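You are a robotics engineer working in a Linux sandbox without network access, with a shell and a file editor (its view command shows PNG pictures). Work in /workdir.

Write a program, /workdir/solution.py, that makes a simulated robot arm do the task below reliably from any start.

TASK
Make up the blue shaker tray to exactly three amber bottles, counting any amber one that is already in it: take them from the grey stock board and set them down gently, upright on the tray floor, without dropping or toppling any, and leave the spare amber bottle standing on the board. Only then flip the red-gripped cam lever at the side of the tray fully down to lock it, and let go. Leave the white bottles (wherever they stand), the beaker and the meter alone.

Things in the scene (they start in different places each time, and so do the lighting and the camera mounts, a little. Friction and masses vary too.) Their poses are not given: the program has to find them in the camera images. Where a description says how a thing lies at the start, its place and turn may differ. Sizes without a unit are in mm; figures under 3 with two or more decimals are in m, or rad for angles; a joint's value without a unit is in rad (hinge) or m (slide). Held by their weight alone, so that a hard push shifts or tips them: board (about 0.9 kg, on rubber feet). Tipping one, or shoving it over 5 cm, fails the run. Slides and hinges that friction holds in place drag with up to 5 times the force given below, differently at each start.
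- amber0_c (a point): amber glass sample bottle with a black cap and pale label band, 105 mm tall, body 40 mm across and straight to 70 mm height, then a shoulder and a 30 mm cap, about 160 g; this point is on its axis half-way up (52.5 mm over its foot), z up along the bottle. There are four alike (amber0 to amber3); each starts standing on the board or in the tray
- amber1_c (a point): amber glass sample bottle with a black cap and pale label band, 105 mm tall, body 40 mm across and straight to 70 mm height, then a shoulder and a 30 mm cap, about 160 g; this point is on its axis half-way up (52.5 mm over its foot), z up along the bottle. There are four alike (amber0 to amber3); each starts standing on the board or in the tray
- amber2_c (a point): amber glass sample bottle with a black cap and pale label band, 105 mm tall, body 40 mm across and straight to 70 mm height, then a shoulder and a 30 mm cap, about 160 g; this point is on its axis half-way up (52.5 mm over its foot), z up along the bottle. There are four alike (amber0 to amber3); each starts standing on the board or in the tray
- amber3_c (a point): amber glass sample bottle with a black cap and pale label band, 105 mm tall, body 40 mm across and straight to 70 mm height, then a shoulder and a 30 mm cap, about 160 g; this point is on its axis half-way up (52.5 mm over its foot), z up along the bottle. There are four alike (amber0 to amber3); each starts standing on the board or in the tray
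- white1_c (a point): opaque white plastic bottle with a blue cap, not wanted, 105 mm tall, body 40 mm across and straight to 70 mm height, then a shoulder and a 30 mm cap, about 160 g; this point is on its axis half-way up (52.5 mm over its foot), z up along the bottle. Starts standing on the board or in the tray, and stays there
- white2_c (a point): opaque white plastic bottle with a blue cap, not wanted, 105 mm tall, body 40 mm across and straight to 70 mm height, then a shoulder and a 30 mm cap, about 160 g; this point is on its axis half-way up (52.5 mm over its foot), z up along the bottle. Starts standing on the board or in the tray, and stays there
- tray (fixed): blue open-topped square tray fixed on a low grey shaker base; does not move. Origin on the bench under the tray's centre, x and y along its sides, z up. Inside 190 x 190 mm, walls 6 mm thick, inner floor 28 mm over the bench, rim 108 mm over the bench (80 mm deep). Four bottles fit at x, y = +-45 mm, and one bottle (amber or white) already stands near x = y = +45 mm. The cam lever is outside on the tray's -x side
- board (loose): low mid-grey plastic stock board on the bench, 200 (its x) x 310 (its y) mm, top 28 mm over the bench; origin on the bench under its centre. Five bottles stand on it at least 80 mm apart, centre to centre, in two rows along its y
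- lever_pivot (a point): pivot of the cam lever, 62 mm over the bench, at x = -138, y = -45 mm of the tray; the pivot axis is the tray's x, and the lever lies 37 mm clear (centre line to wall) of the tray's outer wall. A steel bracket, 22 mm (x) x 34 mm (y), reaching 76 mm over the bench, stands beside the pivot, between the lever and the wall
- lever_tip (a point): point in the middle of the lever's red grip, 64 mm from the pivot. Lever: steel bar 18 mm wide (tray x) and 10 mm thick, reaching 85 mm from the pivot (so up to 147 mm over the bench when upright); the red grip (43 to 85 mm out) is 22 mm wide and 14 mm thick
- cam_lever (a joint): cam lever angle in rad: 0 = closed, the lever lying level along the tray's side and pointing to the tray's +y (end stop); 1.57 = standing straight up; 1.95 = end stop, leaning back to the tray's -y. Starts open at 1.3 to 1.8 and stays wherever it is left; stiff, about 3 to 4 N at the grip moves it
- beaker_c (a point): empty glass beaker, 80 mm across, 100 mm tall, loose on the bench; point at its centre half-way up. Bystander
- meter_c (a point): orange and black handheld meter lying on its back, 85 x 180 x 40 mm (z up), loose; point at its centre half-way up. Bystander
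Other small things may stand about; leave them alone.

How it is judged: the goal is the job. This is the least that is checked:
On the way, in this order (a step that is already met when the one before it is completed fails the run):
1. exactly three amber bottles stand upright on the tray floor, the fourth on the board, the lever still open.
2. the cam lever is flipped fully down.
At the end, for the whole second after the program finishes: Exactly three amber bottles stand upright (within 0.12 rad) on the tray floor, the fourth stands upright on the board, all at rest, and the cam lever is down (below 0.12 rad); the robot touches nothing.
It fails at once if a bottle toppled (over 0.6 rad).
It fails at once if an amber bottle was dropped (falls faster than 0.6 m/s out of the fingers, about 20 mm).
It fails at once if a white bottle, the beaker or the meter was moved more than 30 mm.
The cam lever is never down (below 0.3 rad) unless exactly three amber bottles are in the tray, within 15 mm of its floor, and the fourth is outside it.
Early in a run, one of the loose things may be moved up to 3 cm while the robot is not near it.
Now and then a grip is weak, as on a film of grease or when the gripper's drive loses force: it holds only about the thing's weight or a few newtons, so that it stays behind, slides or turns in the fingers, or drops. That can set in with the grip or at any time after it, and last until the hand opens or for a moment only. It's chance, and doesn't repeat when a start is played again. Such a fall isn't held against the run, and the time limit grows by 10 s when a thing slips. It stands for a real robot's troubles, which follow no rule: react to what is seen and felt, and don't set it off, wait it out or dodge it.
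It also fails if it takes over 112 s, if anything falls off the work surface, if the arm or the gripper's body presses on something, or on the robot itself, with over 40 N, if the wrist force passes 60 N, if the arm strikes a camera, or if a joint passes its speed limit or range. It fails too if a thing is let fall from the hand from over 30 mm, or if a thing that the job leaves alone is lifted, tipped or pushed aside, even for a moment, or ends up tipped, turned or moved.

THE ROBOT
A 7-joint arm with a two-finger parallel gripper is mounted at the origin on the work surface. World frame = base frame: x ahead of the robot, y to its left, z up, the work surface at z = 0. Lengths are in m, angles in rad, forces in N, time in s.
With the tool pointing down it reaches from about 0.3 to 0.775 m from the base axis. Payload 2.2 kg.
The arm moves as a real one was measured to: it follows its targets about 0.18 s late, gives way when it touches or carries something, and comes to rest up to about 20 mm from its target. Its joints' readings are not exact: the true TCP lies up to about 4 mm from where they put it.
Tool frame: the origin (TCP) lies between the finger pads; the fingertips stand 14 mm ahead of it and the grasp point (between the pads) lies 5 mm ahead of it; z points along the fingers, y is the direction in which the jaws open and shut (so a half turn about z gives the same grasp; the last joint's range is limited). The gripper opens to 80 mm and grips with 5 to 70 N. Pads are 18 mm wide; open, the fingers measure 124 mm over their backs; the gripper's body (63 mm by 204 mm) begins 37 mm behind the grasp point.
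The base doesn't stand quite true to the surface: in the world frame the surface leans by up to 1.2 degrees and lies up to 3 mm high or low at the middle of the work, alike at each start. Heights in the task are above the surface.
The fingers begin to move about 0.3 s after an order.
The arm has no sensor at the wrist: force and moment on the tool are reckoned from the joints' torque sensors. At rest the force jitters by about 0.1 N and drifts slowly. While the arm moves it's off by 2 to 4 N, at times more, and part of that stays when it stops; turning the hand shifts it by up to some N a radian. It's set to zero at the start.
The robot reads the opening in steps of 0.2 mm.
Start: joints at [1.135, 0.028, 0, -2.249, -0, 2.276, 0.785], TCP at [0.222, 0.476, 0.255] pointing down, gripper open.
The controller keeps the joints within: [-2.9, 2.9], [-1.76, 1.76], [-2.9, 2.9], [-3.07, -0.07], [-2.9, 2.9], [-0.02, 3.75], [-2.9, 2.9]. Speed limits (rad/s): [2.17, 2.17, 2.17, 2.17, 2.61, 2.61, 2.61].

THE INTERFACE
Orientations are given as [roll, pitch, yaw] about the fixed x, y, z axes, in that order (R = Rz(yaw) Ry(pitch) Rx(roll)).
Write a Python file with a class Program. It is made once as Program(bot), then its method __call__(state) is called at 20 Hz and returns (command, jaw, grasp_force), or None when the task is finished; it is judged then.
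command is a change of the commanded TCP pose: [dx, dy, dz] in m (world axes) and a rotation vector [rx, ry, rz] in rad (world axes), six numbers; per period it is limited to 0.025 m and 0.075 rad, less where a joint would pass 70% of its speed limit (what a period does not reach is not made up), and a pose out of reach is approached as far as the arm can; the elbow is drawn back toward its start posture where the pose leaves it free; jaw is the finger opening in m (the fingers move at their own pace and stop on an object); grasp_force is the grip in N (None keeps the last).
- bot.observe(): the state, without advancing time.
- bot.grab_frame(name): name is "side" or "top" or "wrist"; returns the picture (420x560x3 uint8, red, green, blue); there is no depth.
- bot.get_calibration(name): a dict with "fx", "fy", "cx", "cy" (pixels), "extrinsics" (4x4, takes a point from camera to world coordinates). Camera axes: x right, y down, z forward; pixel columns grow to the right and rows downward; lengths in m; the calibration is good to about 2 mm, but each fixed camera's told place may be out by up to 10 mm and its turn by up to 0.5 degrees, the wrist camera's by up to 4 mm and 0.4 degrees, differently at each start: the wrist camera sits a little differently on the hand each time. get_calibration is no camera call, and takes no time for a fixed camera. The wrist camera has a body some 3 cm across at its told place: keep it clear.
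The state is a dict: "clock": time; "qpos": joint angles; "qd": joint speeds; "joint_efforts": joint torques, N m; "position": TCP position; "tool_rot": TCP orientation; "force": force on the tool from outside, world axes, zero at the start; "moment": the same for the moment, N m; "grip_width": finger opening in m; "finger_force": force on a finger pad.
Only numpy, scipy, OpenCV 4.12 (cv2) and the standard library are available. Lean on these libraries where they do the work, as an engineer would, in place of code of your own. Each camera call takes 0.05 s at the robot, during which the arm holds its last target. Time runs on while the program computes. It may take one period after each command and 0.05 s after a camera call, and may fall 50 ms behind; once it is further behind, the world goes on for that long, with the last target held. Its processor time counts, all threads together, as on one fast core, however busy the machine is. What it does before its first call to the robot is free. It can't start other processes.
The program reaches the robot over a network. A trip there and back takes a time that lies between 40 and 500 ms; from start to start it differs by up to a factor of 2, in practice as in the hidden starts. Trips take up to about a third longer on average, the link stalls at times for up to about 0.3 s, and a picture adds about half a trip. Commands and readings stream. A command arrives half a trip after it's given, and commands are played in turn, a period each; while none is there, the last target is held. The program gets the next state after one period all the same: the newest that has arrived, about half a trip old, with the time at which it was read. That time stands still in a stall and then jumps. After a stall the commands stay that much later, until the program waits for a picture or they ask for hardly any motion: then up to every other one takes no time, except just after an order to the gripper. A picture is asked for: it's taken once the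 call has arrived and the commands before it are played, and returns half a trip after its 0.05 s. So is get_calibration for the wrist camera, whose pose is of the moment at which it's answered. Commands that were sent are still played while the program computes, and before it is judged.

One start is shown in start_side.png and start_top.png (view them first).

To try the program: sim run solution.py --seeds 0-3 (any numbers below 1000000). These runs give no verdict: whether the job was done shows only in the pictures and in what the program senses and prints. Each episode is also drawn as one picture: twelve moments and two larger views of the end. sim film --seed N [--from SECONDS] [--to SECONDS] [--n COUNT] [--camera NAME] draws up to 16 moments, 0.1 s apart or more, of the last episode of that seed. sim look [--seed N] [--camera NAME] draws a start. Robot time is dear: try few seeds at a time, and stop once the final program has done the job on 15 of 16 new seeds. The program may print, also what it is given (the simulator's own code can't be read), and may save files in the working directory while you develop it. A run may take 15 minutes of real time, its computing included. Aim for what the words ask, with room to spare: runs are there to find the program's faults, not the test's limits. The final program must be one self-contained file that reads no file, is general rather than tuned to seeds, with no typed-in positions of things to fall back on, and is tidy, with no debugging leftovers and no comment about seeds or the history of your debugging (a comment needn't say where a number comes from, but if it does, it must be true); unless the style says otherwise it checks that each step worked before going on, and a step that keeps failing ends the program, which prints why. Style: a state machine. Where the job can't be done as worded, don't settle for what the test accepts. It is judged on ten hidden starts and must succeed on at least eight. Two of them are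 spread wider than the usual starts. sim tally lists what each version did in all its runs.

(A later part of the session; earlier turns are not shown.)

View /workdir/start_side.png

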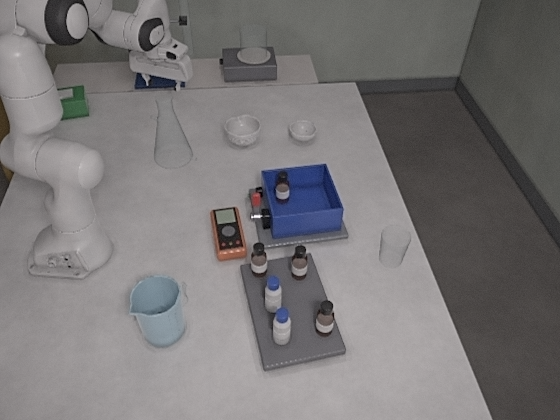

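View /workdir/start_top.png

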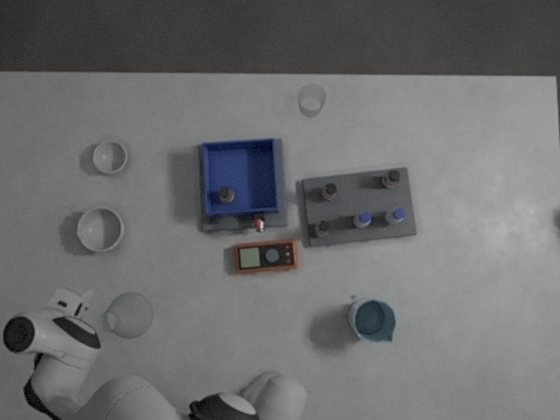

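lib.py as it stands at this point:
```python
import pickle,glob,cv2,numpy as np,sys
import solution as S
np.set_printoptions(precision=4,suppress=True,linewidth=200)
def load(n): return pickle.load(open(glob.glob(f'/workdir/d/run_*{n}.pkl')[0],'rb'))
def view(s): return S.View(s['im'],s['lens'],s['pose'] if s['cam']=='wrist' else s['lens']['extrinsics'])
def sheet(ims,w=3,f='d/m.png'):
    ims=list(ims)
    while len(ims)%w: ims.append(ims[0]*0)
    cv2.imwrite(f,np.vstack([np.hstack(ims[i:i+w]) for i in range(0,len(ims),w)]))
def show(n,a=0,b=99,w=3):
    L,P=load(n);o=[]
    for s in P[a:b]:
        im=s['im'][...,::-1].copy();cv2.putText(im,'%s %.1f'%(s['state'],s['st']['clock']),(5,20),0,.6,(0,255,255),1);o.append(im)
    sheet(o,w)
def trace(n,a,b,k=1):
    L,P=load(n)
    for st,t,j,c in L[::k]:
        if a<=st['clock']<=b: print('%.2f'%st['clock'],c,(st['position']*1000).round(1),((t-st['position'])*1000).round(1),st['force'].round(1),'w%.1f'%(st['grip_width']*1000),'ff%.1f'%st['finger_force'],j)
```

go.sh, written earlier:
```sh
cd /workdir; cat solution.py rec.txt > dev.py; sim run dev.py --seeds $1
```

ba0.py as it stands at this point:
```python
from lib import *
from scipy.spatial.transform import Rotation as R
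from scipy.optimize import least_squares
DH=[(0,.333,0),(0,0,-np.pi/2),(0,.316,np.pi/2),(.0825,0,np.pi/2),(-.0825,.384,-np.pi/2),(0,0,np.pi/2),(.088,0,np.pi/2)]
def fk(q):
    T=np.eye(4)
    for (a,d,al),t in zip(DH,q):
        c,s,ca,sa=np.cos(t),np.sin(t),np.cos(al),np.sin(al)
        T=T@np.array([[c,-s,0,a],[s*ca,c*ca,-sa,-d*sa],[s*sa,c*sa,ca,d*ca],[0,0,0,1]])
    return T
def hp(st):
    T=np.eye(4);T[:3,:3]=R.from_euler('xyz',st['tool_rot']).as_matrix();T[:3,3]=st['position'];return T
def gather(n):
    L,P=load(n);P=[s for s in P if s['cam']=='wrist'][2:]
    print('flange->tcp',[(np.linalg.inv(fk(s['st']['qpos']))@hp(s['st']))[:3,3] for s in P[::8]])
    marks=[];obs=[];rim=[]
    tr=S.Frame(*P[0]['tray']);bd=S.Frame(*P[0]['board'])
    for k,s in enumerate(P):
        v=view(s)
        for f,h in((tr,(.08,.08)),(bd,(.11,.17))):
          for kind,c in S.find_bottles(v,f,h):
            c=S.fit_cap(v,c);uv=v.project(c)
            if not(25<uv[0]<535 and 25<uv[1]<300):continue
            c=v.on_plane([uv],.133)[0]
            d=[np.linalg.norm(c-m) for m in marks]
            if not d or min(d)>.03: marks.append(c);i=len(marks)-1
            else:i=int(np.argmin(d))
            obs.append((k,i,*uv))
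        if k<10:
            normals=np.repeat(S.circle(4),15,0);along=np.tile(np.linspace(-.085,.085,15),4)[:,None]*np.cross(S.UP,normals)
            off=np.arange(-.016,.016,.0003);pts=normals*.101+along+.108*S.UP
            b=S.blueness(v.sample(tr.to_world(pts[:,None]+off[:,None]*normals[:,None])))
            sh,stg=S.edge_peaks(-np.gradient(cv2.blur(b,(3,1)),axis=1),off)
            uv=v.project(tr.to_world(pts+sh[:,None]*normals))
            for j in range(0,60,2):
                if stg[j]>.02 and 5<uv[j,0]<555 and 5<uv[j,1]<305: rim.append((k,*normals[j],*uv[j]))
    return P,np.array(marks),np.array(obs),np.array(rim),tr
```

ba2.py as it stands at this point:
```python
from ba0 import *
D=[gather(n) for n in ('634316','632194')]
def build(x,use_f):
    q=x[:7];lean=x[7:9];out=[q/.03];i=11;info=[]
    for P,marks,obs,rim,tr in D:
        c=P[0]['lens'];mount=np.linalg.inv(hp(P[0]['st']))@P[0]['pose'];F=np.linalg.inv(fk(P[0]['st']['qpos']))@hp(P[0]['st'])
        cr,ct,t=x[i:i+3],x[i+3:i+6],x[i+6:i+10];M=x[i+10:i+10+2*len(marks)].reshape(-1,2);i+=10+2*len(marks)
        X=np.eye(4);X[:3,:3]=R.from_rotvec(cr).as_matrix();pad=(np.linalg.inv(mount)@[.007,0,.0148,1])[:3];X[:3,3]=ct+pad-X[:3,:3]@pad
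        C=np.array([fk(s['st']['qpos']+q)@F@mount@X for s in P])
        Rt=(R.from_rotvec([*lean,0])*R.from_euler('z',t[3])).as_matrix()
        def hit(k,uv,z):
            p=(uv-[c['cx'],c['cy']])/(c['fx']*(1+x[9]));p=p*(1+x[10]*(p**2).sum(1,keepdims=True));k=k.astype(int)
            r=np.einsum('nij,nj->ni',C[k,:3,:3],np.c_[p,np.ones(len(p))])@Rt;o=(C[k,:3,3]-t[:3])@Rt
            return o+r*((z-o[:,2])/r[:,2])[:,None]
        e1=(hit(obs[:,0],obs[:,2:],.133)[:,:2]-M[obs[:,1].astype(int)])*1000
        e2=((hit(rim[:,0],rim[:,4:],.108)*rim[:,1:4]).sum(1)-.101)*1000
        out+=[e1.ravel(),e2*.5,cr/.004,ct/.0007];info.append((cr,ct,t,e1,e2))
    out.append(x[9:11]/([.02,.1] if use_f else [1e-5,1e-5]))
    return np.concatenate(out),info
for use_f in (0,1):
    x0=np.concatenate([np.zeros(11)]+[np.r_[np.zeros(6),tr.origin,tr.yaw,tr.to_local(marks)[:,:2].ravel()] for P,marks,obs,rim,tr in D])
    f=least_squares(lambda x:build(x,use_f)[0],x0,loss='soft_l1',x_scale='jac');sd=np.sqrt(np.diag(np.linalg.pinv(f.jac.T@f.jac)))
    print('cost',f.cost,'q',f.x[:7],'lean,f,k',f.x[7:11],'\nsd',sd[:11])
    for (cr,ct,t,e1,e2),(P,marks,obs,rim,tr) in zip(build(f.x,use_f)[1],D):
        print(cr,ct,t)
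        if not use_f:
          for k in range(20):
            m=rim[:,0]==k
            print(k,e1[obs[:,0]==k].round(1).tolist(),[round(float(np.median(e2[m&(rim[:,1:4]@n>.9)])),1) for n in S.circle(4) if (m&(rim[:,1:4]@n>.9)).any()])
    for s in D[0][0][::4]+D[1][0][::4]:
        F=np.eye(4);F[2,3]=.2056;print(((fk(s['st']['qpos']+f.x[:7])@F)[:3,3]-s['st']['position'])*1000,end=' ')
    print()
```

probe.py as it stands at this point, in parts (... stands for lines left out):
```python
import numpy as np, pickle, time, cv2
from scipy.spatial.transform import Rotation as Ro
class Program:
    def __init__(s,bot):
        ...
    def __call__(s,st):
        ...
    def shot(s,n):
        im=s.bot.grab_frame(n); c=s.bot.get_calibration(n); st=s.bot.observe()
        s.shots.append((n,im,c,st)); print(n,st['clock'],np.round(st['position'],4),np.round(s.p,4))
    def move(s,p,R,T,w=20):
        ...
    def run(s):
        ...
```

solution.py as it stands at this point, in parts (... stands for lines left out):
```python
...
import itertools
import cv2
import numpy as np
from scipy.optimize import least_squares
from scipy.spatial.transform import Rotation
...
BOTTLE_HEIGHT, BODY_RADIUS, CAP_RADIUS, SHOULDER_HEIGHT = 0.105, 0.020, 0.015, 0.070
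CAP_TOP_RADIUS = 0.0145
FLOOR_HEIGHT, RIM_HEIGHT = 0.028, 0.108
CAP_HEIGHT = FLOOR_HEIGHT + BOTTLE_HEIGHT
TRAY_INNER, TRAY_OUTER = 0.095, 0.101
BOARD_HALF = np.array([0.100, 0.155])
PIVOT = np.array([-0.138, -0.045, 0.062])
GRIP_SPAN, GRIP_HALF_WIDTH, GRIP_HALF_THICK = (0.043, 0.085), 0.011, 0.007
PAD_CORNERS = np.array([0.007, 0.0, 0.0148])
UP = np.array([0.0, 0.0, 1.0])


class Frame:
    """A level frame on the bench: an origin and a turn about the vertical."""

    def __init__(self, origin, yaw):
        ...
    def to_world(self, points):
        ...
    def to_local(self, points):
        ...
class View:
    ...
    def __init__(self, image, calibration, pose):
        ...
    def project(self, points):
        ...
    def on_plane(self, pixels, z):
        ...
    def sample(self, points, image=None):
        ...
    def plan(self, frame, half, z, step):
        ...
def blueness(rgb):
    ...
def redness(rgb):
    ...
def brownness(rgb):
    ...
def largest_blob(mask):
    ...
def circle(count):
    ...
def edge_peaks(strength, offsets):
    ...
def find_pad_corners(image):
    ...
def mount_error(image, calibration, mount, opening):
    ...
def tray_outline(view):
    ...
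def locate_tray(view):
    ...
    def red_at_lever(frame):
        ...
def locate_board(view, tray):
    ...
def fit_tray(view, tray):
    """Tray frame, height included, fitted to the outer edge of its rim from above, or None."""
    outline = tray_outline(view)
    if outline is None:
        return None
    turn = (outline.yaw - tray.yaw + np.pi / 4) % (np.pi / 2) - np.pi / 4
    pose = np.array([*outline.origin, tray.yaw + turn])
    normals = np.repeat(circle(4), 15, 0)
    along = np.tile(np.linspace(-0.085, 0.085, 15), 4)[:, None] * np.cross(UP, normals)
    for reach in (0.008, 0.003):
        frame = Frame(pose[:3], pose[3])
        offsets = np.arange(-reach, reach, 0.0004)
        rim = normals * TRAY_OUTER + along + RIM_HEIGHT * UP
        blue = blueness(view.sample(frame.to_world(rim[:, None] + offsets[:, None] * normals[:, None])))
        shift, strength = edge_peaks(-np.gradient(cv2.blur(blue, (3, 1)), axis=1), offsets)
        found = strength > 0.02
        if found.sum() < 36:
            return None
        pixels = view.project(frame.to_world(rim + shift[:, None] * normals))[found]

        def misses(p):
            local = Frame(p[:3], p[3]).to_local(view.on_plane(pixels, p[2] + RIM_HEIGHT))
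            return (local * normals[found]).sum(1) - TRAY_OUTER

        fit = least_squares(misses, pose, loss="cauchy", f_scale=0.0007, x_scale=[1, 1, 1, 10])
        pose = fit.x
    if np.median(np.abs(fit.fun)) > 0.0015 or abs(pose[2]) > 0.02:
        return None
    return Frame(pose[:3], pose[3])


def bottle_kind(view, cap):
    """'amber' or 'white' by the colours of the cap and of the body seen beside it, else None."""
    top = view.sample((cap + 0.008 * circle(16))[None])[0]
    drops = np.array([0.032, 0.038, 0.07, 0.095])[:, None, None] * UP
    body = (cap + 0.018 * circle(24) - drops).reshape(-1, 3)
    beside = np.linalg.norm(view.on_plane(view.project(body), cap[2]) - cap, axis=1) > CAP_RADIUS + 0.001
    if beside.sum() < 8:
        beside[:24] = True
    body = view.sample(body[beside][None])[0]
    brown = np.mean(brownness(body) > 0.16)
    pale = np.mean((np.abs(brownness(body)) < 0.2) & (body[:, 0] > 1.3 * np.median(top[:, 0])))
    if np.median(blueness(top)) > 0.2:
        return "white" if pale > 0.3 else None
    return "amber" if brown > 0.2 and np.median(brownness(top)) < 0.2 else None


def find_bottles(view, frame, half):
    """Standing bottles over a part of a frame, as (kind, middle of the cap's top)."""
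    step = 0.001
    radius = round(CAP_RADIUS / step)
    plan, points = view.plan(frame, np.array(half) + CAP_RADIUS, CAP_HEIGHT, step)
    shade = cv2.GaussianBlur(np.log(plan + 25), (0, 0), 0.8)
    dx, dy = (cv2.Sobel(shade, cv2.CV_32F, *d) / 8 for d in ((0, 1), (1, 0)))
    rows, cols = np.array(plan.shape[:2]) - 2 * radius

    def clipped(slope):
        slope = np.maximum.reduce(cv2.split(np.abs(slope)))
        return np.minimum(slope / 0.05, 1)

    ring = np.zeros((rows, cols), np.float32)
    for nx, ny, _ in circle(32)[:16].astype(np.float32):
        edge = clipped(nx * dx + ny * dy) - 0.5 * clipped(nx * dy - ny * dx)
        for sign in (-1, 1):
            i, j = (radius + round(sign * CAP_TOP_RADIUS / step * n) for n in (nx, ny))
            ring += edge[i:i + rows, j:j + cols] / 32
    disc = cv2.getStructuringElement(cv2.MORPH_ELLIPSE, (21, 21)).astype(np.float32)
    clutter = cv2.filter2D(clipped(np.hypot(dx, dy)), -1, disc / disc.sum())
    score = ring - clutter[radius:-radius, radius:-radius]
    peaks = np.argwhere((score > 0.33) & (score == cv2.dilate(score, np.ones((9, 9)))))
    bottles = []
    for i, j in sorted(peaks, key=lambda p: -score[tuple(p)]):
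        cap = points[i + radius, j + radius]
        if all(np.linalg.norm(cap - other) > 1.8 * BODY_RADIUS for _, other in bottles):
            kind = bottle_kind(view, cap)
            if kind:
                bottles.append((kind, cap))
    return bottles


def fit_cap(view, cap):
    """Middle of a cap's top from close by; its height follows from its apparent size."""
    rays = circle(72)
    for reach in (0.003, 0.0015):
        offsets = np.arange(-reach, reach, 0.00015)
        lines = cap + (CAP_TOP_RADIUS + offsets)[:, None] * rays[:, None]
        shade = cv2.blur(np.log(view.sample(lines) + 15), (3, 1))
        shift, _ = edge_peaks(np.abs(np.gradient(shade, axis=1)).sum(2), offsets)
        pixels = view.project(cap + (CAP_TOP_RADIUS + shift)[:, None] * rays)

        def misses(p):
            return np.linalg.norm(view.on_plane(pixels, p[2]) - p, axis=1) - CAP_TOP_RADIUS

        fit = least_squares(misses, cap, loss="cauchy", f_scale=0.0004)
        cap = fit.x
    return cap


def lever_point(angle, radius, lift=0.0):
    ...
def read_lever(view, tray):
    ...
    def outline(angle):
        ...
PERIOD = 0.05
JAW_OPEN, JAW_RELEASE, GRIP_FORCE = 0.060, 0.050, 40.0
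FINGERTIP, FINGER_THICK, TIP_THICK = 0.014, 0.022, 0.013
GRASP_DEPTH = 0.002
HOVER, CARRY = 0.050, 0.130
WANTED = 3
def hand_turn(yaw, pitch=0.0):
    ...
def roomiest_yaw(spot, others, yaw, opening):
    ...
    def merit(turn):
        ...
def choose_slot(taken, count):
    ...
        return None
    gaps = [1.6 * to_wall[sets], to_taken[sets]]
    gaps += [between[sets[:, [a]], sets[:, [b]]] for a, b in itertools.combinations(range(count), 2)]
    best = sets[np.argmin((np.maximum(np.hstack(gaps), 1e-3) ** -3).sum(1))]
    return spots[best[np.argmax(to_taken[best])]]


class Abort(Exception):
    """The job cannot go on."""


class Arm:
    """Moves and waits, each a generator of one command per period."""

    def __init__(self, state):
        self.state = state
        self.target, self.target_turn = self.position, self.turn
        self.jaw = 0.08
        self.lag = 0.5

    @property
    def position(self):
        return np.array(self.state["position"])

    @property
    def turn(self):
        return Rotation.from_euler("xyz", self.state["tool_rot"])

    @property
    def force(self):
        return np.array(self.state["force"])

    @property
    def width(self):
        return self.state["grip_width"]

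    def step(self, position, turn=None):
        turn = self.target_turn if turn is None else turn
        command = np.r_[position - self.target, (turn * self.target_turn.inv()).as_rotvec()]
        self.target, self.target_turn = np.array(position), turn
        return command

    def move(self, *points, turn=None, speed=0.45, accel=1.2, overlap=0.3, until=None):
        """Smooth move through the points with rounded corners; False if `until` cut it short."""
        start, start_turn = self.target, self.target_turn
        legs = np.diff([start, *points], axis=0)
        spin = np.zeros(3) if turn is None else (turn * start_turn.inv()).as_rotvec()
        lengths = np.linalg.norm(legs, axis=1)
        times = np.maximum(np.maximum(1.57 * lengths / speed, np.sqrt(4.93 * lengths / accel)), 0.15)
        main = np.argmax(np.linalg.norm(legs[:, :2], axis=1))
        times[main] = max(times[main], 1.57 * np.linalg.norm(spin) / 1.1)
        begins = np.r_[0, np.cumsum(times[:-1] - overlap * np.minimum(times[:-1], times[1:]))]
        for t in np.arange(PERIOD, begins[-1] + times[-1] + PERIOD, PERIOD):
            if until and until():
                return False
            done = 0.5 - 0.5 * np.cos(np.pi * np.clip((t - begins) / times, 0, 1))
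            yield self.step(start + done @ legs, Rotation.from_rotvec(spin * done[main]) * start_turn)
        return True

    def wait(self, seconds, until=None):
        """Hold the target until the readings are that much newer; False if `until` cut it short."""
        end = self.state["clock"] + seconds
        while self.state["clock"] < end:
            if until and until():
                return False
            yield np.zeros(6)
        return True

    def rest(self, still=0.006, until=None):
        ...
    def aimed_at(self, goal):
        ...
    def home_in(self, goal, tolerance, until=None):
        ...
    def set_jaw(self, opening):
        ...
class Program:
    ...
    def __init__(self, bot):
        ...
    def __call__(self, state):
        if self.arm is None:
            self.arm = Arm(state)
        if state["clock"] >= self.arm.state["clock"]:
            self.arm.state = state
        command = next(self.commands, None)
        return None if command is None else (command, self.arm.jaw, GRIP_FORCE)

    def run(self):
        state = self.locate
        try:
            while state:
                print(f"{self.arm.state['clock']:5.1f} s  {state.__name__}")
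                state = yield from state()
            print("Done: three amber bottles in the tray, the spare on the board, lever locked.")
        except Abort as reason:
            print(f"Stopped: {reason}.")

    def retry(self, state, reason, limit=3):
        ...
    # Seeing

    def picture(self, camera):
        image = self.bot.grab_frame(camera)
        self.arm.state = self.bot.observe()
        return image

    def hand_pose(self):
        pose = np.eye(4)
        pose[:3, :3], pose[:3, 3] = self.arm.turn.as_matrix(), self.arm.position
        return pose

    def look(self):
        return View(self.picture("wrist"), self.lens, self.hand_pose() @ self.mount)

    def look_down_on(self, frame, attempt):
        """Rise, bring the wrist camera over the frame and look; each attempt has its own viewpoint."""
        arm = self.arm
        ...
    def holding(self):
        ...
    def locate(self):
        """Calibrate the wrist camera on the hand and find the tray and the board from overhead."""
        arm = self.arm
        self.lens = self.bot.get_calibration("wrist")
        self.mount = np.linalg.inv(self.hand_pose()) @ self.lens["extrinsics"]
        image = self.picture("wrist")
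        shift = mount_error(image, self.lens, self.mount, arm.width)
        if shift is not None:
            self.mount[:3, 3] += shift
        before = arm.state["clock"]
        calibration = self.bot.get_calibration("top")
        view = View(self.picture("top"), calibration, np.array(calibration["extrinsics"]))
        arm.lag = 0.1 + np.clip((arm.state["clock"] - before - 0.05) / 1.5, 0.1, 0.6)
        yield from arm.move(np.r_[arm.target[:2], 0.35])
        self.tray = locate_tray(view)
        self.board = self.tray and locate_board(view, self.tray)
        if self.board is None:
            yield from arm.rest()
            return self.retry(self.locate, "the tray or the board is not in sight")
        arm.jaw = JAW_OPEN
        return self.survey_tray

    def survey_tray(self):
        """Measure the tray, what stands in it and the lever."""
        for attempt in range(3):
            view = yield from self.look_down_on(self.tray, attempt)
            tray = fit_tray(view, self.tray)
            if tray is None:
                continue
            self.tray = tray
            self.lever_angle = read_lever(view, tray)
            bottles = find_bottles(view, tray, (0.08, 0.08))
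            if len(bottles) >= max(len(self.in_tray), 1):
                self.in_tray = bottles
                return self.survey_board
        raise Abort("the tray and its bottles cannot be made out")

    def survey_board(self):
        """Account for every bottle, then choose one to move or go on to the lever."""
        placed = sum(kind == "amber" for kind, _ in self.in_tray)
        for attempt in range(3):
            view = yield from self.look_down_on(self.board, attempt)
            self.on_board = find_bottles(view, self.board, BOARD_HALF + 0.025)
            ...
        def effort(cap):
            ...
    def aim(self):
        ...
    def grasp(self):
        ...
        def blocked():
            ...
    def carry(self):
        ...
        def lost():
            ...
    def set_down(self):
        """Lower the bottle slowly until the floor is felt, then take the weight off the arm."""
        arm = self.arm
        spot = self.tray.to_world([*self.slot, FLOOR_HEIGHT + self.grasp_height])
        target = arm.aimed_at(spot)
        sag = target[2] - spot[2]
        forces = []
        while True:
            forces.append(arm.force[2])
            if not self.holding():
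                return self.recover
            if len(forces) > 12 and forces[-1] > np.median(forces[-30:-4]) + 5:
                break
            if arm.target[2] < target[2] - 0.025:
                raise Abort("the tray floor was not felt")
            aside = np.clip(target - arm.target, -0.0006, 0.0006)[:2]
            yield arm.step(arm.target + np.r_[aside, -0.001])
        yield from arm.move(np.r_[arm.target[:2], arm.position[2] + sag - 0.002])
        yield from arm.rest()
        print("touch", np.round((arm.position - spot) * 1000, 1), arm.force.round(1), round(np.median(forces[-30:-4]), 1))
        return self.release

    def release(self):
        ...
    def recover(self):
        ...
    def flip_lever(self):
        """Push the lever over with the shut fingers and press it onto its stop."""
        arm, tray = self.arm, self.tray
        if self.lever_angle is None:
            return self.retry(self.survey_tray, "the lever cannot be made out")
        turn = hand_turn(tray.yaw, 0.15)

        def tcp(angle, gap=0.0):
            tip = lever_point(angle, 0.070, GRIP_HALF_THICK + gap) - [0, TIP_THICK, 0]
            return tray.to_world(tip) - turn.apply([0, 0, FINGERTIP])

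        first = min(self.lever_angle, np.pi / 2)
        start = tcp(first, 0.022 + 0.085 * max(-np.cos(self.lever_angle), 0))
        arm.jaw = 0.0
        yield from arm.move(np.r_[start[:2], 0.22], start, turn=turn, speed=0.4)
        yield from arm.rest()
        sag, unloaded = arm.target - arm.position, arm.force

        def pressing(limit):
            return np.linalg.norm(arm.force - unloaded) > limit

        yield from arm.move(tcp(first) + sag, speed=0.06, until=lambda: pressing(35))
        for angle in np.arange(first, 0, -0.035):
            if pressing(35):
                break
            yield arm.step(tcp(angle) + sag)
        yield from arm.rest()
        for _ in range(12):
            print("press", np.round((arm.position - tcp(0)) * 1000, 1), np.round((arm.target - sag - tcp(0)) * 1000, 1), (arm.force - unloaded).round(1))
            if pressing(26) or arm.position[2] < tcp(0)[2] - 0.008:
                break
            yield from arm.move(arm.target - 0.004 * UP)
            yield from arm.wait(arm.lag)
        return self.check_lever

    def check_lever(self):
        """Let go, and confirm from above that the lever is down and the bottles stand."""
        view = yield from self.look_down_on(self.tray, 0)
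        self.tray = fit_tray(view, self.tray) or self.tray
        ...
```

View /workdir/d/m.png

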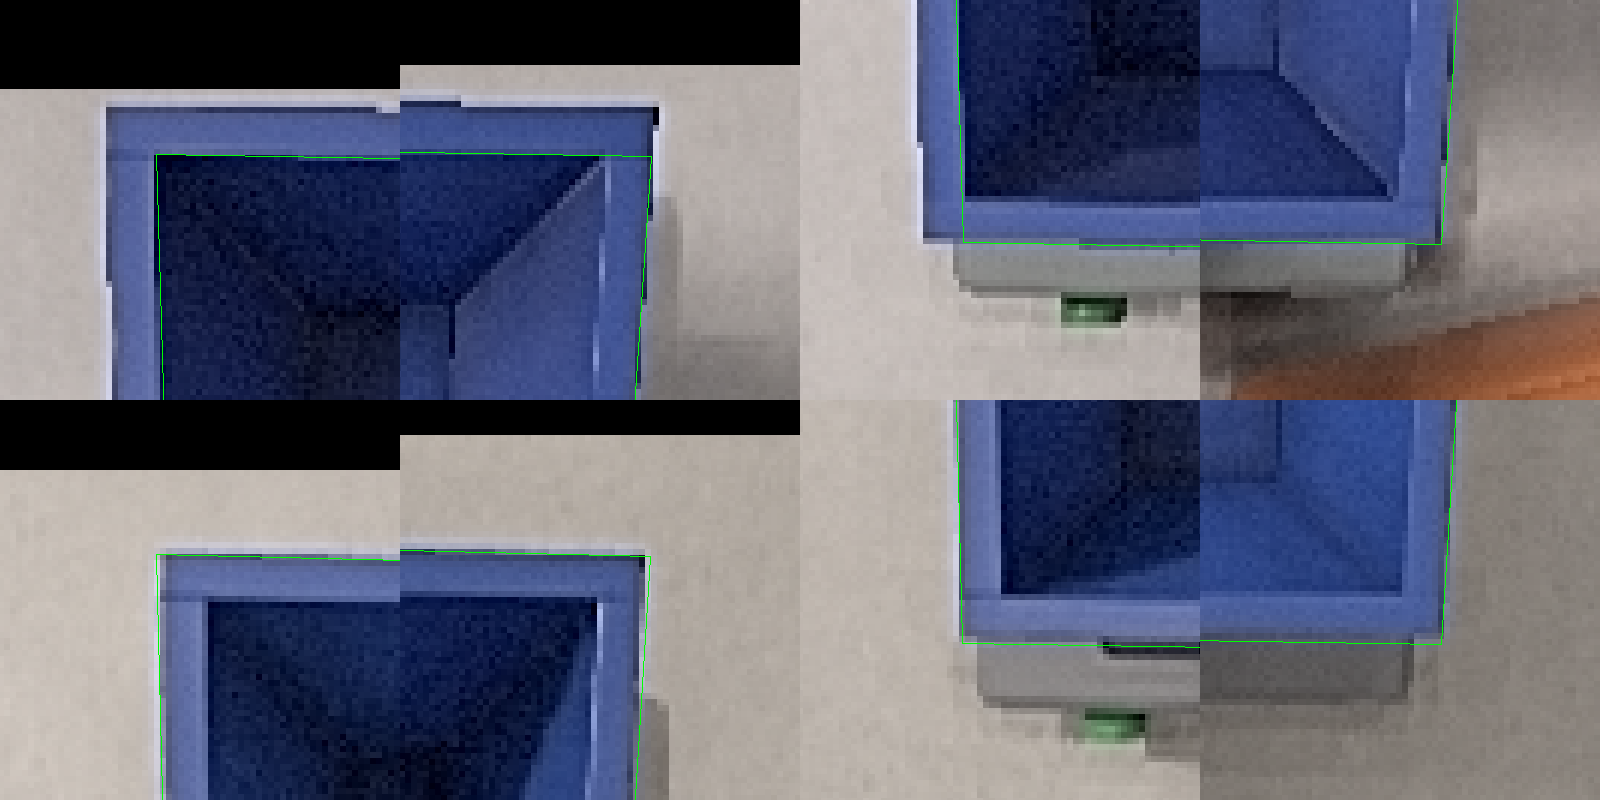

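```bash
cd /workdir; python3 - <<'E'
s=open('ba0.py').read()
s=s.replace("b=S.blueness(v.sample(tr.to_world(pts[:,None]+off[:,None]*normals[:,None])))","b=v.sample(tr.to_world(pts[:,None]+off[:,None]*normals[:,None]));b=np.minimum(b[...,2]-b[...,0],60)")
s=s.replace("cv2.blur(b,(3,1))","cv2.GaussianBlur(b,(21,1),3)").replace("stg[j]>.02","stg[j]>2")
open('ba0.py','w').write(s)
s=open('ba2.py').read()
s=s.replace("    out.append(x[9:11]","    F=np.eye(4);F[2,3]=.2056\n    out.append(np.concatenate([(fk(s['st']['qpos']+q)@F)[:3,3]-s['st']['position'] for s in (D[0][0][0],D[1][0][0],D[1][0][10])])/.003)\n    out.append(x[9:11]")
s=s.replace("range(20):","range(10):").replace("e2*.5","e2*.7")
open('ba2.py','w').write(s)
E
python3 ba2.py
```

```text
flange->tcp [array([-0.    , -0.    ,  0.2056]), array([-0.    , -0.    ,  0.2056]), array([-0.    , -0.    ,  0.2056])]
flange->tcp [array([-0.    , -0.    ,  0.2056]), array([ 0.    , -0.    ,  0.2056]), array([-0.    , -0.    ,  0.2056])]
cost 10.937386537515007 q [-0.0021 -0.0017 -0.0028 -0.0015  0.0241 -0.0025 -0.0444] lean,f,k [ 0.0135 -0.0029  0.     -0.    ] 
sd [0.0039 0.0023 0.0024 0.0023 0.0008 0.0015 0.0043 0.0016 0.0046 0.     0.    ]
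[-0.0015 -0.0026 -0.0021] [0.0001 0.0011 0.0002] [ 0.5969  0.2536  0.0067 -0.1328]
0 [[-0.1, 0.2]] [-0.1, -0.1, -0.0, 0.3]
1 [[0.2, -0.4]] [0.2, -0.1, 0.1, 0.1]
2 [[0.2, -0.3]] [0.2, -0.1, 0.2, 0.2]
3 [[-0.0, -0.0]] [0.1, 0.3, 0.1, -0.2]
4 [[0.0, 0.3]] [0.1, -0.1]
5 [[-0.2, 0.2]] [0.1, -0.1, -0.0]
6 [[-0.3, 0.6]] [0.1, 0.4, -0.0, -0.2]
7 [[-0.3, -0.5]] [-0.1, 0.2, 0.4]
8 [[0.0, -0.2]] [-0.1, 0.2, -0.0, -0.0]
9 [[0.5, 0.1]] [-0.0, -0.0]
[0.0004 0.0028 0.0015] [0.0001 0.0009 0.0002] [ 0.5581 -0.2941 -0.001   0.0154]
0 [[0.1, -0.0]] [0.0, 0.0, -0.1, -0.1]
1 [[-0.1, 0.0]] [0.0, -0.0, 0.2, 0.0]
2 [[-0.0, 0.1]] [-0.0, -0.1, 0.0, -0.0]
3 [] [-0.0, -0.1, 0.0, -0.1]
4 [[-0.3, -0.3]] [0.1, -0.1]
5 [] [0.3, 0.3, -0.1, -0.4]
6 [[0.1, 0.1]] [0.2, 0.4, 0.1, 0.2]
7 [] [-0.2, 0.0, 0.4]
8 [[0.2, 0.2]] [-0.2, 0.0, -0.1, 0.1]
9 [] [0.1, -0.0]
[-0.9892 -0.5165 -0.2977] [-0.3244 -2.029  -0.1718] [-1.4116  0.2381 -0.5627] [-1.2184  0.5407 -0.4157] [-0.8024  0.7845  0.2005] [-0.6142  0.3441  0.175 ] [-1.5461 -1.0155  0.093 ] [-0.1096  1.1481  0.443 ] [-1.5316  0.3956 -0.5672] [-1.0482  0.362   0.0775] 
cost 10.58389724700767 q [-0.0017 -0.0014 -0.0032 -0.001   0.024  -0.0028 -0.0456] lean,f,k [ 0.0136 -0.0032  0.002  -0.001 ] 
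sd [0.004  0.0024 0.0025 0.0024 0.0008 0.0015 0.0046 0.0016 0.0048 0.0024 0.0062]
[-0.0013 -0.0027 -0.0021] [0.0002 0.0011 0.0002] [ 0.5971  0.2537  0.0062 -0.1316]
[0.0006 0.0028 0.0015] [0.0001 0.0009 0.0002] [ 0.5583 -0.2942 -0.0015  0.0166]
[-0.882  -0.4834 -0.1851] [-0.1851 -1.9914 -0.085 ] [-1.3303  0.2536 -0.4457] [-1.1151  0.5136 -0.3084] [-0.7054  0.7649  0.2934] [-0.5232  0.281   0.2965] [-1.4288 -1.0972  0.1765] [-0.0495  1.094   0.5605] [-1.4195  0.4118 -0.4469] [-0.9358  0.3772  0.1837]
```

```bash
cd /workdir; python3 - <<'E'
s=open('solution.py').read()
def rep(a,b):
    global s
    assert s.count(a)==1,(a,s.count(a)); s=s.replace(a,b)
rep("PAD_CORNERS = np.array([0.007, 0.0, 0.0148])","""PAD_CORNERS = np.array([0.006, 0.0, 0.0146])
JOINT_OFFSETS = np.array([-0.002, -0.002, -0.003, -0.0015, 0.024, -0.0025, -0.044])
BENCH_SLOPE = np.array([0.003, 0.0135])
LINKS = ((0, 0.333, 0), (0, 0, -90), (0, 0.316, 90), (0.0825, 0, 90), (-0.0825, 0.384, -90), (0, 0, 90), (0.088, 0.2056, 90))""")
rep("> 0.22)","> 0.16)")
rep("""        blue = blueness(view.sample(frame.to_world(rim[:, None] + offsets[:, None] * normals[:, None])))
        shift, strength = edge_peaks(-np.gradient(cv2.blur(blue, (3, 1)), axis=1), offsets)
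        found = strength > 0.02
""","""        across = view.sample(frame.to_world(rim[:, None] + offsets[:, None] * normals[:, None]))
        blue = cv2.GaussianBlur(np.minimum(across[..., 2] - across[..., 0], 60), (15, 1), 2.5)
        shift, strength = edge_peaks(-np.gradient(blue, axis=1), offsets)
        found = strength > 1.5
""")
rep("(0.008, 0.003)","(0.010, 0.005)")
rep('''class Abort(''','''def tcp_pose(joints):
    """Forward kinematics (modified Denavit-Hartenberg)."""
    pose = np.eye(4)
    for (a, d, twist), angle in zip(LINKS, joints):
        c, s, ct, st = np.cos(angle), np.sin(angle), np.cos(np.radians(twist)), np.sin(np.radians(twist))
        pose = pose @ [[c, -s, 0, a], [s * ct, c * ct, -st, -d * st], [s * st, c * st, ct, d * ct], [0, 0, 0, 1]]
    return pose


class Abort(''')
a=s.index("    def __init__(self, state):\n        self.state = state");b=s.index("    def move(self")
s=s[:a]+'''    def __init__(self, state):
        self.update(state)
        self.target, self.target_turn = self.position, self.turn
        self.sent, self.sent_turn = self.told[:3, 3], Rotation.from_matrix(self.told[:3, :3])
        self.jaw = 0.08
        self.lag = 0.5

    def update(self, state):
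        """Take in a reading: `told` is the hand's pose as reported, `pose` with the joint offsets."""
        self.clock, self.width = state["clock"], state["grip_width"]
        self.force, self.pad_force = np.array(state["force"]), state["finger_force"]
        self.told = np.eye(4)
        self.told[:3, :3] = Rotation.from_euler("xyz", state["tool_rot"]).as_matrix()
        self.told[:3, 3] = state["position"]
        joints = np.array(state["qpos"])
        self.error = tcp_pose(joints + JOINT_OFFSETS) @ np.linalg.inv(tcp_pose(joints))
        self.pose = self.error @ self.told
        self.position, self.turn = self.pose[:3, 3], Rotation.from_matrix(self.pose[:3, :3])

    def step(self, position, turn=None):
        """The command that sets the target to this pose."""
        self.target = np.array(position)
        self.target_turn = self.target_turn if turn is None else turn
        sent = self.target + self.told[:3, 3] - self.position
        sent_turn = Rotation.from_matrix(self.error[:3, :3].T) * self.target_turn
        command = np.r_[sent - self.sent, (sent_turn * self.sent_turn.inv()).as_rotvec()]
        self.sent, self.sent_turn = sent, sent_turn
        return command

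'''+s[b:]
s=s.replace('self.arm.state["clock"]','self.arm.clock').replace('arm.state["clock"]','arm.clock').replace('self.state["clock"]','self.clock').replace("self.arm.state['clock']","self.arm.clock")
rep("self.arm.state = state","self.arm.update(state)")
rep("self.arm.state = self.bot.observe()","self.arm.update(self.bot.observe())")
rep("yield np.zeros(6)","yield self.step(self.target)")
a=s.index("    def hand_pose");b=s.index("    def look(self)");s=s[:a]+s[b:]
rep("np.linalg.inv(self.hand_pose())","np.linalg.inv(arm.told)")
rep("self.hand_pose() @","self.arm.pose @")
rep("speed=0.45, accel=1.2, overlap=0.3,","speed=0.4, accel=1.0, overlap=0.3,")
rep("        main = np.argmax(","        if legs[-1, 2] < 0:\n            times[-1] *= 1.35\n        main = np.argmax(")
rep("1.57 * np.linalg.norm(spin) / 1.1","1.57 * np.linalg.norm(spin) / 1.0")
rep("""            self.tray = tray
""","""            self.tray = tray
            self.board.origin[2] = tray.origin[2] + BENCH_SLOPE @ (self.board.origin - tray.origin)[:2]
""")
rep("        sag = target[2] - spot[2]\n","")
rep("arm.position[2] + sag - 0.002]","arm.position[2] + 0.003]")
a=s.index("        yield from arm.move(tcp(first) + sag");b=s.index("        return self.check_lever\n")
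s=s[:a]+'''        yield from arm.move(tcp(first) + sag, speed=0.06, until=lambda: pressing(35))
        across, heights = tray.axes[:, 0], []
        for angle in np.arange(first, -1.0, -0.025):
            heights.append((arm.clock, arm.position[2]))
            earlier = [z for clock, z in heights if clock < arm.clock - 0.3]
            low = arm.position[2] - tcp(0)[2]
            if pressing(35) or low < -0.008 or (angle < 0 and low < 0.005 and earlier[-1] - arm.position[2] < 0.0005):
                break
            sag += 0.06 * across * (across @ (start - arm.position))
            yield arm.step(tcp(max(angle, 0)) + sag + 0.05 * min(angle, 0) * UP)
        print("press", np.round((arm.position - tcp(0)) * 1000, 1), np.round((arm.target - sag - tcp(0)) * 1000, 1), (arm.force - unloaded).round(1))
        yield from arm.move(tcp(0) + 0.02 * UP, speed=0.15)
'''+s[b:]
open('solution.py','w').write(s)
r=open('rec.txt').read()
r=r.replace("st=s.arm.state","st=s.bot.observe()").replace("s.hand_pose()","s.arm.pose").replace("s.L.append((st,s.arm.target.copy()","s.L.append((dict(st,position=s.arm.position),s.arm.target.copy()")
r=r.replace("(s.board.origin,","(s.board.origin.copy(),")
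r=r.replace("    def cur(s):","""    def grasp(s):
        c=[c for k,c in s.on_board]; c=min(c,key=lambda x:np.linalg.norm(x-s.cap))
        r=yield from super().grasp()
        print('   aim-survey',((s.cap-c)*1000).round(1),'hand-cap',((s.arm.position-s.cap)*1000).round(1),'w',round(s.arm.width,4))
        return r
    def cur(s):""")
open('rec.txt','w').write(r)
E
time sh go.sh 3-8 | grep -Ev '^ *[0-9.]+ s  (surv|aim|grasp|carry|set_d|release|locate)'
```

```text
seed 3: ran (42.65 s, 0.81 s of it while the program computed)
  peaks (forces smoothed over 0.04 s; joint_speed as a share of its limit): {'wrist_N': 6.86, 'joint_speed': 0.45}
  printed:
    rec 1799218042257277
       aim-survey [ 0.7 -0.4 -1.8] hand-cap [-0.  -0.5 -1.9] w 0.0293
    touch [ 1.4  1.8 -2.7] [ 0.  -1.8  1.9] -1.4
             the bottle is not where it was seen; trying again
             the bottle is not where it was seen; trying again
             the bottle is not where it was seen; trying again
    Stopped: the bottle is not where it was seen.
seed 4: ran (42.57 s, 0.93 s of it while the program computed)
  peaks (forces smoothed over 0.04 s; joint_speed as a share of its limit): {'wrist_N': 7.47, 'joint_speed': 0.4}
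  printed:
    rec 1799218042681097
       aim-survey [ 0.4  0.5 -0.6] hand-cap [-0.   0.1 -2. ] w 0.0293
    touch [ 2.4 -0.8 -2.1] [-0.4  6.4  4. ] -0.1
             not all four amber bottles are seen standing; trying again
    Stopped: not all four amber bottles are seen standing.
seed 5: ran (9.58 s, 0.47 s of it while the program computed)
  peaks (forces smoothed over 0.04 s; joint_speed as a share of its limit): {'wrist_N': 2.01, 'joint_speed': 0.31}
  printed:
    rec 1799218042803718
    Stopped: the tray and its bottles cannot be made out.
seed 6: ran (77.47 s, 0.85 s of it while the program computed)
  peaks (forces smoothed over 0.04 s; joint_speed as a share of its limit): {'wrist_N': 39.67, 'joint_speed': 0.62}
  printed:
    rec 1799218042536087
       aim-survey [-1.4 -0.5 -1.6] hand-cap [-0.7  0.4 -0.7] w 0.0293
    touch [ 2.1  0.2 -4.4] [ 0.9 -4.3  2.8] -0.5
       aim-survey [-0.7  1.  -0.8] hand-cap [-0.8  0.7 -1.7] w 0.0293
    touch [ 2.9 -0.2 -1.8] [ 0.  -8.3  1.7] -0.8
       aim-survey [ 0.4 -0.4 -0.5] hand-cap [ 0.2  0.8 -2.1] w 0.0293
    touch [ 1.6 -0.8 -1.6] [-1.5 -7.7  4.3] -0.3
     64.0 s  flip_lever
    press [-1.5  3.1 -0.1] [  0.    0.  -41.5] [-15.   -4.2  23.8]
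     73.2 s  check_lever
    lever -0.12499999999999994
    Done: three amber bottles in the tray, the spare on the board, lever locked.
seed 7: ran (10.58 s, 0.48 s of it while the program computed)
  peaks (forces smoothed over 0.04 s; joint_speed as a share of its limit): {'wrist_N': 1.44, 'joint_speed': 0.31}
  printed:
    rec 1799218064960991
    Stopped: the tray and its bottles cannot be made out.
seed 8: ran (53.23 s, 0.67 s of it while the program computed)
  peaks (forces smoothed over 0.04 s; joint_speed as a share of its limit): {'wrist_N': 27.62, 'joint_speed': 0.41}
  printed:
    rec 1799218082962243
       aim-survey [-1.7  2.8  0.3] hand-cap [-1.  -0.2 -1.3] w 0.0293
    touch [ 2.7 -0.1 -1.5] [-2.8  6.   1.8] -1.3
       aim-survey [-2.2  2.5 -1.7] hand-cap [-0.4  1.1 -1.5] w 0.0293
    touch [ 2.3 -0.9 -1.8] [-4.   2.7  2.3] -1.0
     41.0 s  flip_lever
    press [-0.3  2.6 -1. ] [  0.   0. -31.] [-14.2  -0.9  17.9]
     49.3 s  check_lever
    lever -0.15499999999999997
    Done: three amber bottles in the tray, the spare on the board, lever locked.
seed 3 drawn, picture: /workdir/pics/film_12_3.png
seed 4 drawn, picture: /workdir/pics/film_12_4.png
seed 5 drawn, picture: /workdir/pics/film_12_5.png
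seed 6 drawn, picture: /workdir/pics/film_12_6.png
seed 7 drawn, picture: /workdir/pics/film_12_7.png
seed 8 drawn, picture: /workdir/pics/film_12_8.png
6 run

real	1m54.679s
user	0m0.047s
sys	0m0.023s
```

```bash
cd /workdir; python3 -c "
from lib import *
o=[]
for n,ks in (('257277',[7]),('681097',[5,6,7]),('803718',[2,3]),('960991',[2,3]),('536087',[-1])):
  L,P=load(n)
  for k in ks:
    s=P[k];v=view(s);im=s['im'][...,::-1].copy()
    if s['state'] in('survey_tray','check_lever'):
        t=S.fit_tray(v,S.Frame(*s['tray']));print(n,k,t and t.origin);B=S.find_bottles(v,t or S.Frame(*s['tray']),(.08,.08))
    else: B=S.find_bottles(v,S.Frame(*s['board']),(.12,.18))
    for kind,c in B: cv2.circle(im,v.project(c).astype(int),4,(0,255,0),-1)
    o.append(im)
sheet(o)"
```

View /workdir/d/m.png

```text
681097 5 [0.5779 0.1626 0.0046]
803718 2 [ 0.539  -0.1077  0.0018]
803718 3 [ 0.5394 -0.1074  0.0028]
960991 2 [ 0.596  -0.2962 -0.0001]
960991 3 [ 0.5958 -0.2962  0.0003]
536087 -1 [0.529  0.2739 0.0061]
```

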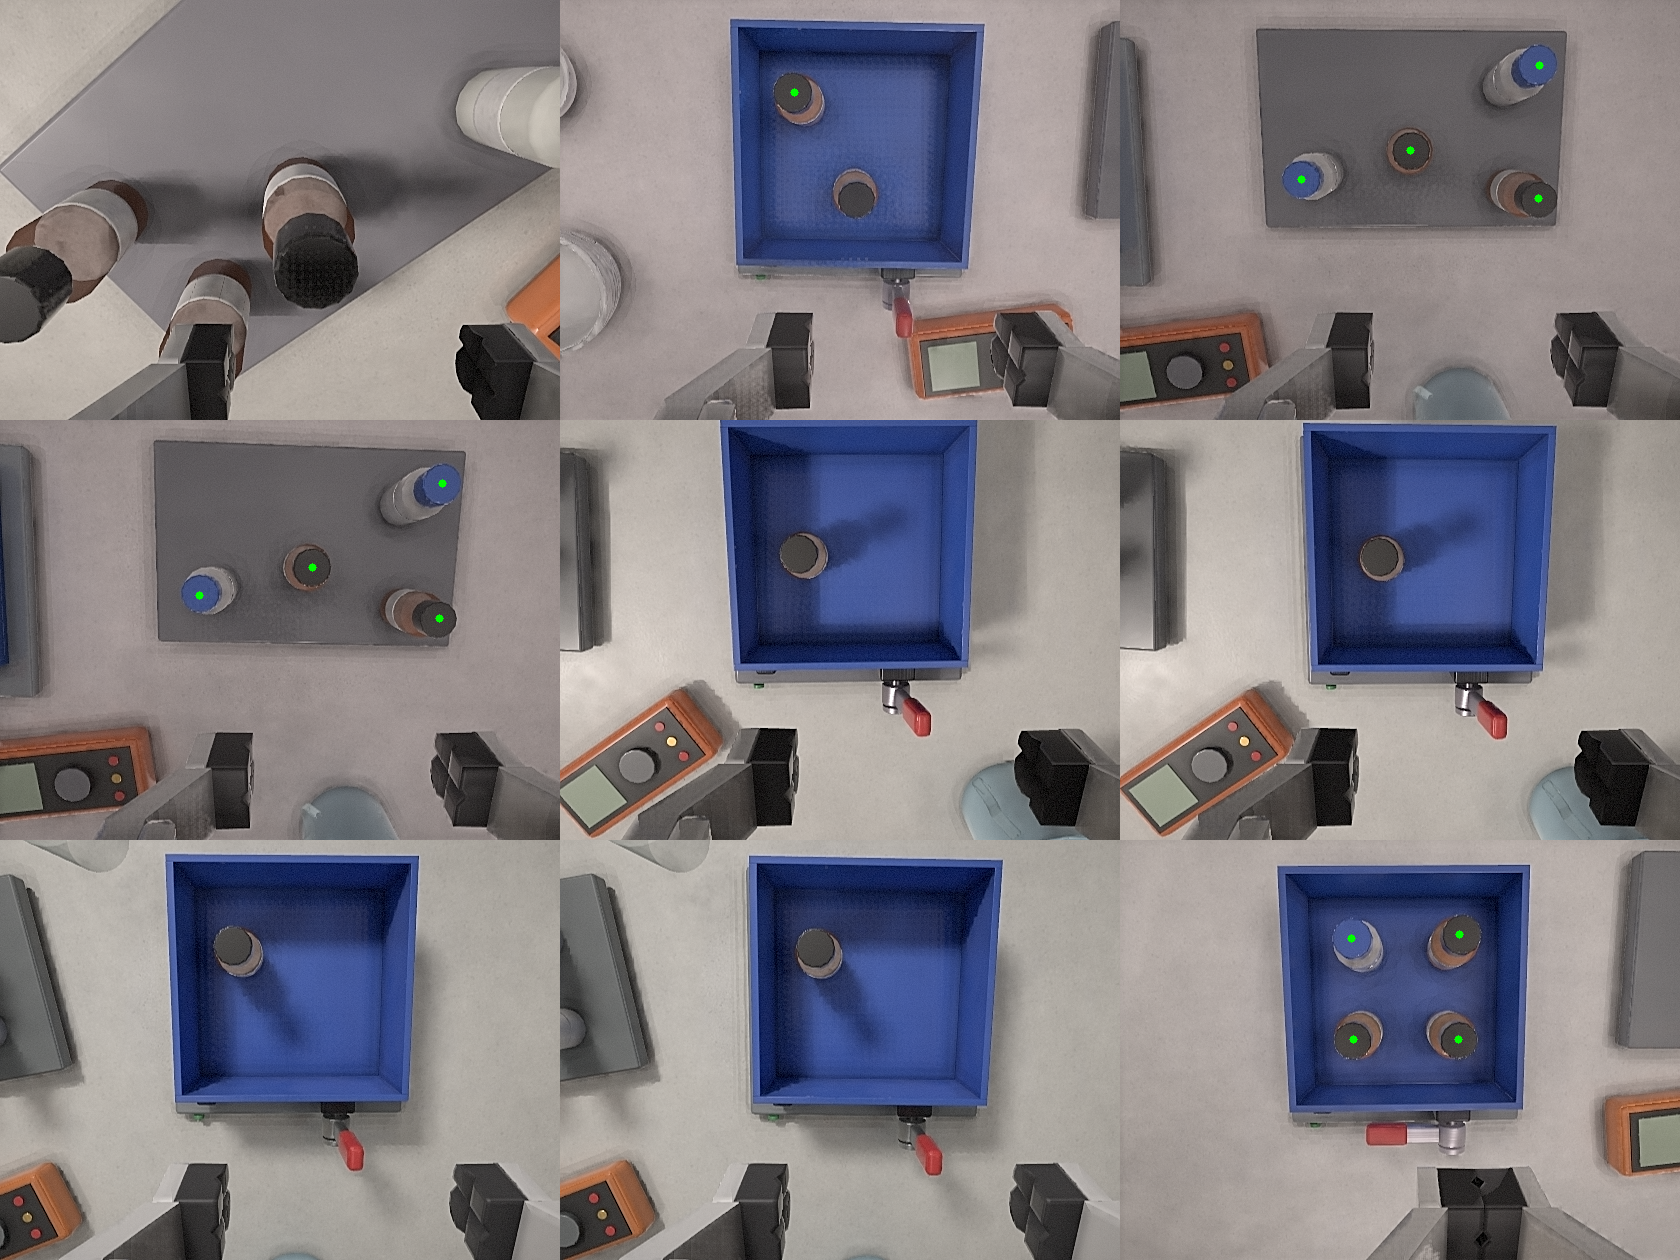

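```bash
cd /workdir; python3 - <<'E'
s=open('solution.py').read()
a=s.index("def bottle_kind");b=s.index("def fit_cap")
s=s[:a]+'''def bottle_kind(view, cap):
    """'amber' or 'white' by the colours of the cap and of what is seen round it, else None."""
    top = np.median(view.sample((cap + 0.008 * circle(16))[None])[0], axis=0)
    drops = np.array([0.032, 0.038, 0.07, 0.095])[:, None, None] * UP
    body = (cap + 0.018 * circle(24) - drops).reshape(-1, 3)
    beside = np.linalg.norm(view.on_plane(view.project(body), cap[2]) - cap, axis=1) > CAP_RADIUS + 0.001
    if beside.sum() < 8:
        beside[:24] = True
    body = view.sample(body[beside][None])[0]
    if blueness(top) > 0.2:
        return "white" if np.mean(body[:, 0] > 1.3 * top[0]) > 0.3 and np.mean(blueness(body) < 0.2) > 0.3 else None
    in_blue = np.mean(blueness(view.sample((cap + 0.028 * circle(24))[None])[0]) > 0.2) > 0.4
    brown = np.mean(brownness(body) > 0.14) > 0.2
    return "amber" if (brown or in_blue) and brownness(top) < 0.2 else None


def cap_candidates(view, frame, half):
    """Places over a frame where a cap's top may lie, as (score, point), best first."""
    step = 0.001
    radius = round(CAP_RADIUS / step)
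    plan, points = view.plan(frame, np.array(half) + CAP_RADIUS, CAP_HEIGHT, step)
    shade = cv2.GaussianBlur(np.log(plan + 25), (0, 0), 0.8)
    dx, dy = (cv2.Sobel(shade, cv2.CV_32F, *d) / 8 for d in ((0, 1), (1, 0)))
    rows, cols = np.array(plan.shape[:2]) - 2 * radius

    def clipped(slope):
        return np.minimum(np.maximum.reduce(cv2.split(np.abs(slope))) / 0.05, 1)

    ring = np.zeros((rows, cols), np.float32)
    for nx, ny, _ in circle(32)[:16].astype(np.float32):
        edge = clipped(nx * dx + ny * dy) - 0.5 * clipped(nx * dy - ny * dx)
        for sign in (-1, 1):
            i, j = (radius + round(sign * CAP_TOP_RADIUS / step * n) for n in (nx, ny))
            ring += edge[i:i + rows, j:j + cols] / 32
    disc = cv2.getStructuringElement(cv2.MORPH_ELLIPSE, (21, 21)).astype(np.float32)
    coarse = np.hypot(*(cv2.GaussianBlur(d, (0, 0), 1.2) for d in (dx, dy)))
    clutter = cv2.filter2D(clipped(0.6 * coarse), -1, disc / disc.sum())
    score = ring - clutter[radius:-radius, radius:-radius]
    peaks = np.argwhere((score > 0.2) & (score == cv2.dilate(score, np.ones((9, 9)))))
    return sorted(((score[i, j], points[i + radius, j + radius]) for i, j in peaks), key=lambda c: -c[0])


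def find_bottles(view, frame, half, least_score=0.42):
    """Standing bottles over a part of a frame, as (kind, middle of the cap's top), clearest first."""
    bottles = []
    for score, cap in cap_candidates(view, frame, half):
        if score > least_score and all(np.linalg.norm(cap - other) > 1.8 * BODY_RADIUS for _, other in bottles):
            kind = bottle_kind(view, cap)
            if kind:
                bottles.append((kind, cap))
    return bottles


'''+s[b:]
open('solution.py','w').write(s)
E
cat > sc.py <<'E'
from lib import *
for f in sorted(glob.glob('d/run_*.pkl'))[int(sys.argv[1]):]:
  L,P=pickle.load(open(f,'rb'))
  for k,s in enumerate(P[2:]):
    v=view(s)
    if s['state'] in('survey_tray','check_lever'):
        fr=S.fit_tray(v,S.Frame(*s['tray']));h=(.08,.08)
        if fr is None: print('NOFIT',f,k+2);continue
    elif s['state']=='survey_board': fr=S.Frame(*s['board']);h=S.BOARD_HALF+.025
    elif s['state']=='aim': fr=S.Frame(s['cap']-S.CAP_HEIGHT*S.UP,0);h=(.035,.035)
    else: continue
    B=[];o=[];rej=0
    for sc,c in S.cap_candidates(v,fr,h):
        if all(np.linalg.norm(c-b)>.036 for b in B):
            kd=S.bottle_kind(v,c)
            if kd:B.append(c);o.append('%s%.2f'%(kd[0],sc))
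            else: rej=max(rej,sc)
    print(f[-10:-4],k+2,s['state'][-5:],*o,'| rej %.2f'%rej)
E
python3 sc.py 4
```

```text
257277 2 _tray w0.70 | rej 0.28
257277 3 board w0.73 a0.69 a0.68 a0.68 a0.55 | rej 0.42
257277 4 aim a0.69 | rej 0.22
257277 5 _tray w0.69 a0.65 | rej 0.28
257277 6 board w0.73 a0.70 a0.66 a0.60 | rej 0.40
257277 7 aim a0.38 | rej 0.00
257277 8 board w0.74 a0.67 a0.62 a0.59 a0.24 | rej 0.41
257277 9 aim a0.21 | rej 0.24
257277 10 board w0.71 a0.70 a0.67 a0.60 | rej 0.40
257277 11 aim a0.21 | rej 0.24
257277 12 board w0.73 a0.68 a0.64 a0.59 | rej 0.39
257277 13 aim a0.45 | rej 0.20
536087 2 _tray w0.79 | rej 0.22
536087 3 board a0.80 w0.76 a0.75 a0.75 a0.64 | rej 0.32
536087 4 aim a0.74 | rej 0.24
536087 5 _tray w0.75 a0.70 | rej 0.21
536087 6 board w0.78 a0.77 a0.75 a0.73 | rej 0.30
536087 7 aim a0.49 | rej 0.22
536087 8 _tray w0.73 a0.73 a0.70 | rej 0.32
536087 9 board w0.77 a0.77 a0.75 | rej 0.30
536087 10 aim a0.69 | rej 0.31
536087 11 _tray a0.74 a0.72 w0.70 a0.67 | rej 0.31
536087 12 board w0.79 a0.74 | rej 0.30
536087 13 lever w0.74 a0.73 a0.70 a0.70 | rej 0.21
681097 2 _tray a0.75 | rej 0.29
681097 3 board w0.81 a0.76 w0.76 a0.74 a0.71 | rej 0.31
681097 4 aim a0.67 | rej 0.53
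681097 5 _tray a0.75 a0.74 | rej 0.32
681097 6 board w0.79 a0.77 w0.76 a0.70 | rej 0.30
681097 7 board w0.81 a0.77 w0.76 a0.71 | rej 0.29
681097 8 board w0.80 w0.79 a0.79 a0.72 | rej 0.30
681097 9 _tray a0.76 a0.73 | rej 0.29
681097 10 board w0.79 a0.78 w0.76 a0.72 | rej 0.30
681097 11 board w0.79 a0.75 w0.74 a0.69 | rej 0.30
681097 12 board w0.80 a0.78 w0.77 a0.69 | rej 0.30
803718 2 _tray a0.75 | rej 0.36
803718 3 _tray a0.72 | rej 0.26
803718 4 _tray a0.66 | rej 0.33
960991 2 _tray a0.69 | rej 0.35
960991 3 _tray a0.70 | rej 0.37
960991 4 _tray a0.63 | rej 0.38
962243 2 _tray a0.70 | rej 0.28
962243 3 board w0.76 a0.70 a0.70 w0.70 a0.64 | rej 0.28
962243 4 aim a0.59 | rej 0.00
962243 5 _tray a0.73 a0.72 | rej 0.30
962243 6 board w0.77 a0.69 w0.68 a0.67 | rej 0.31
962243 7 aim a0.59 | rej 0.00
962243 8 _tray a0.75 a0.74 a0.72 | rej 0.30
962243 9 board w0.75 a0.71 w0.67 | rej 0.31
962243 10 lever a0.74 a0.73 a0.73 | rej 0.35
```

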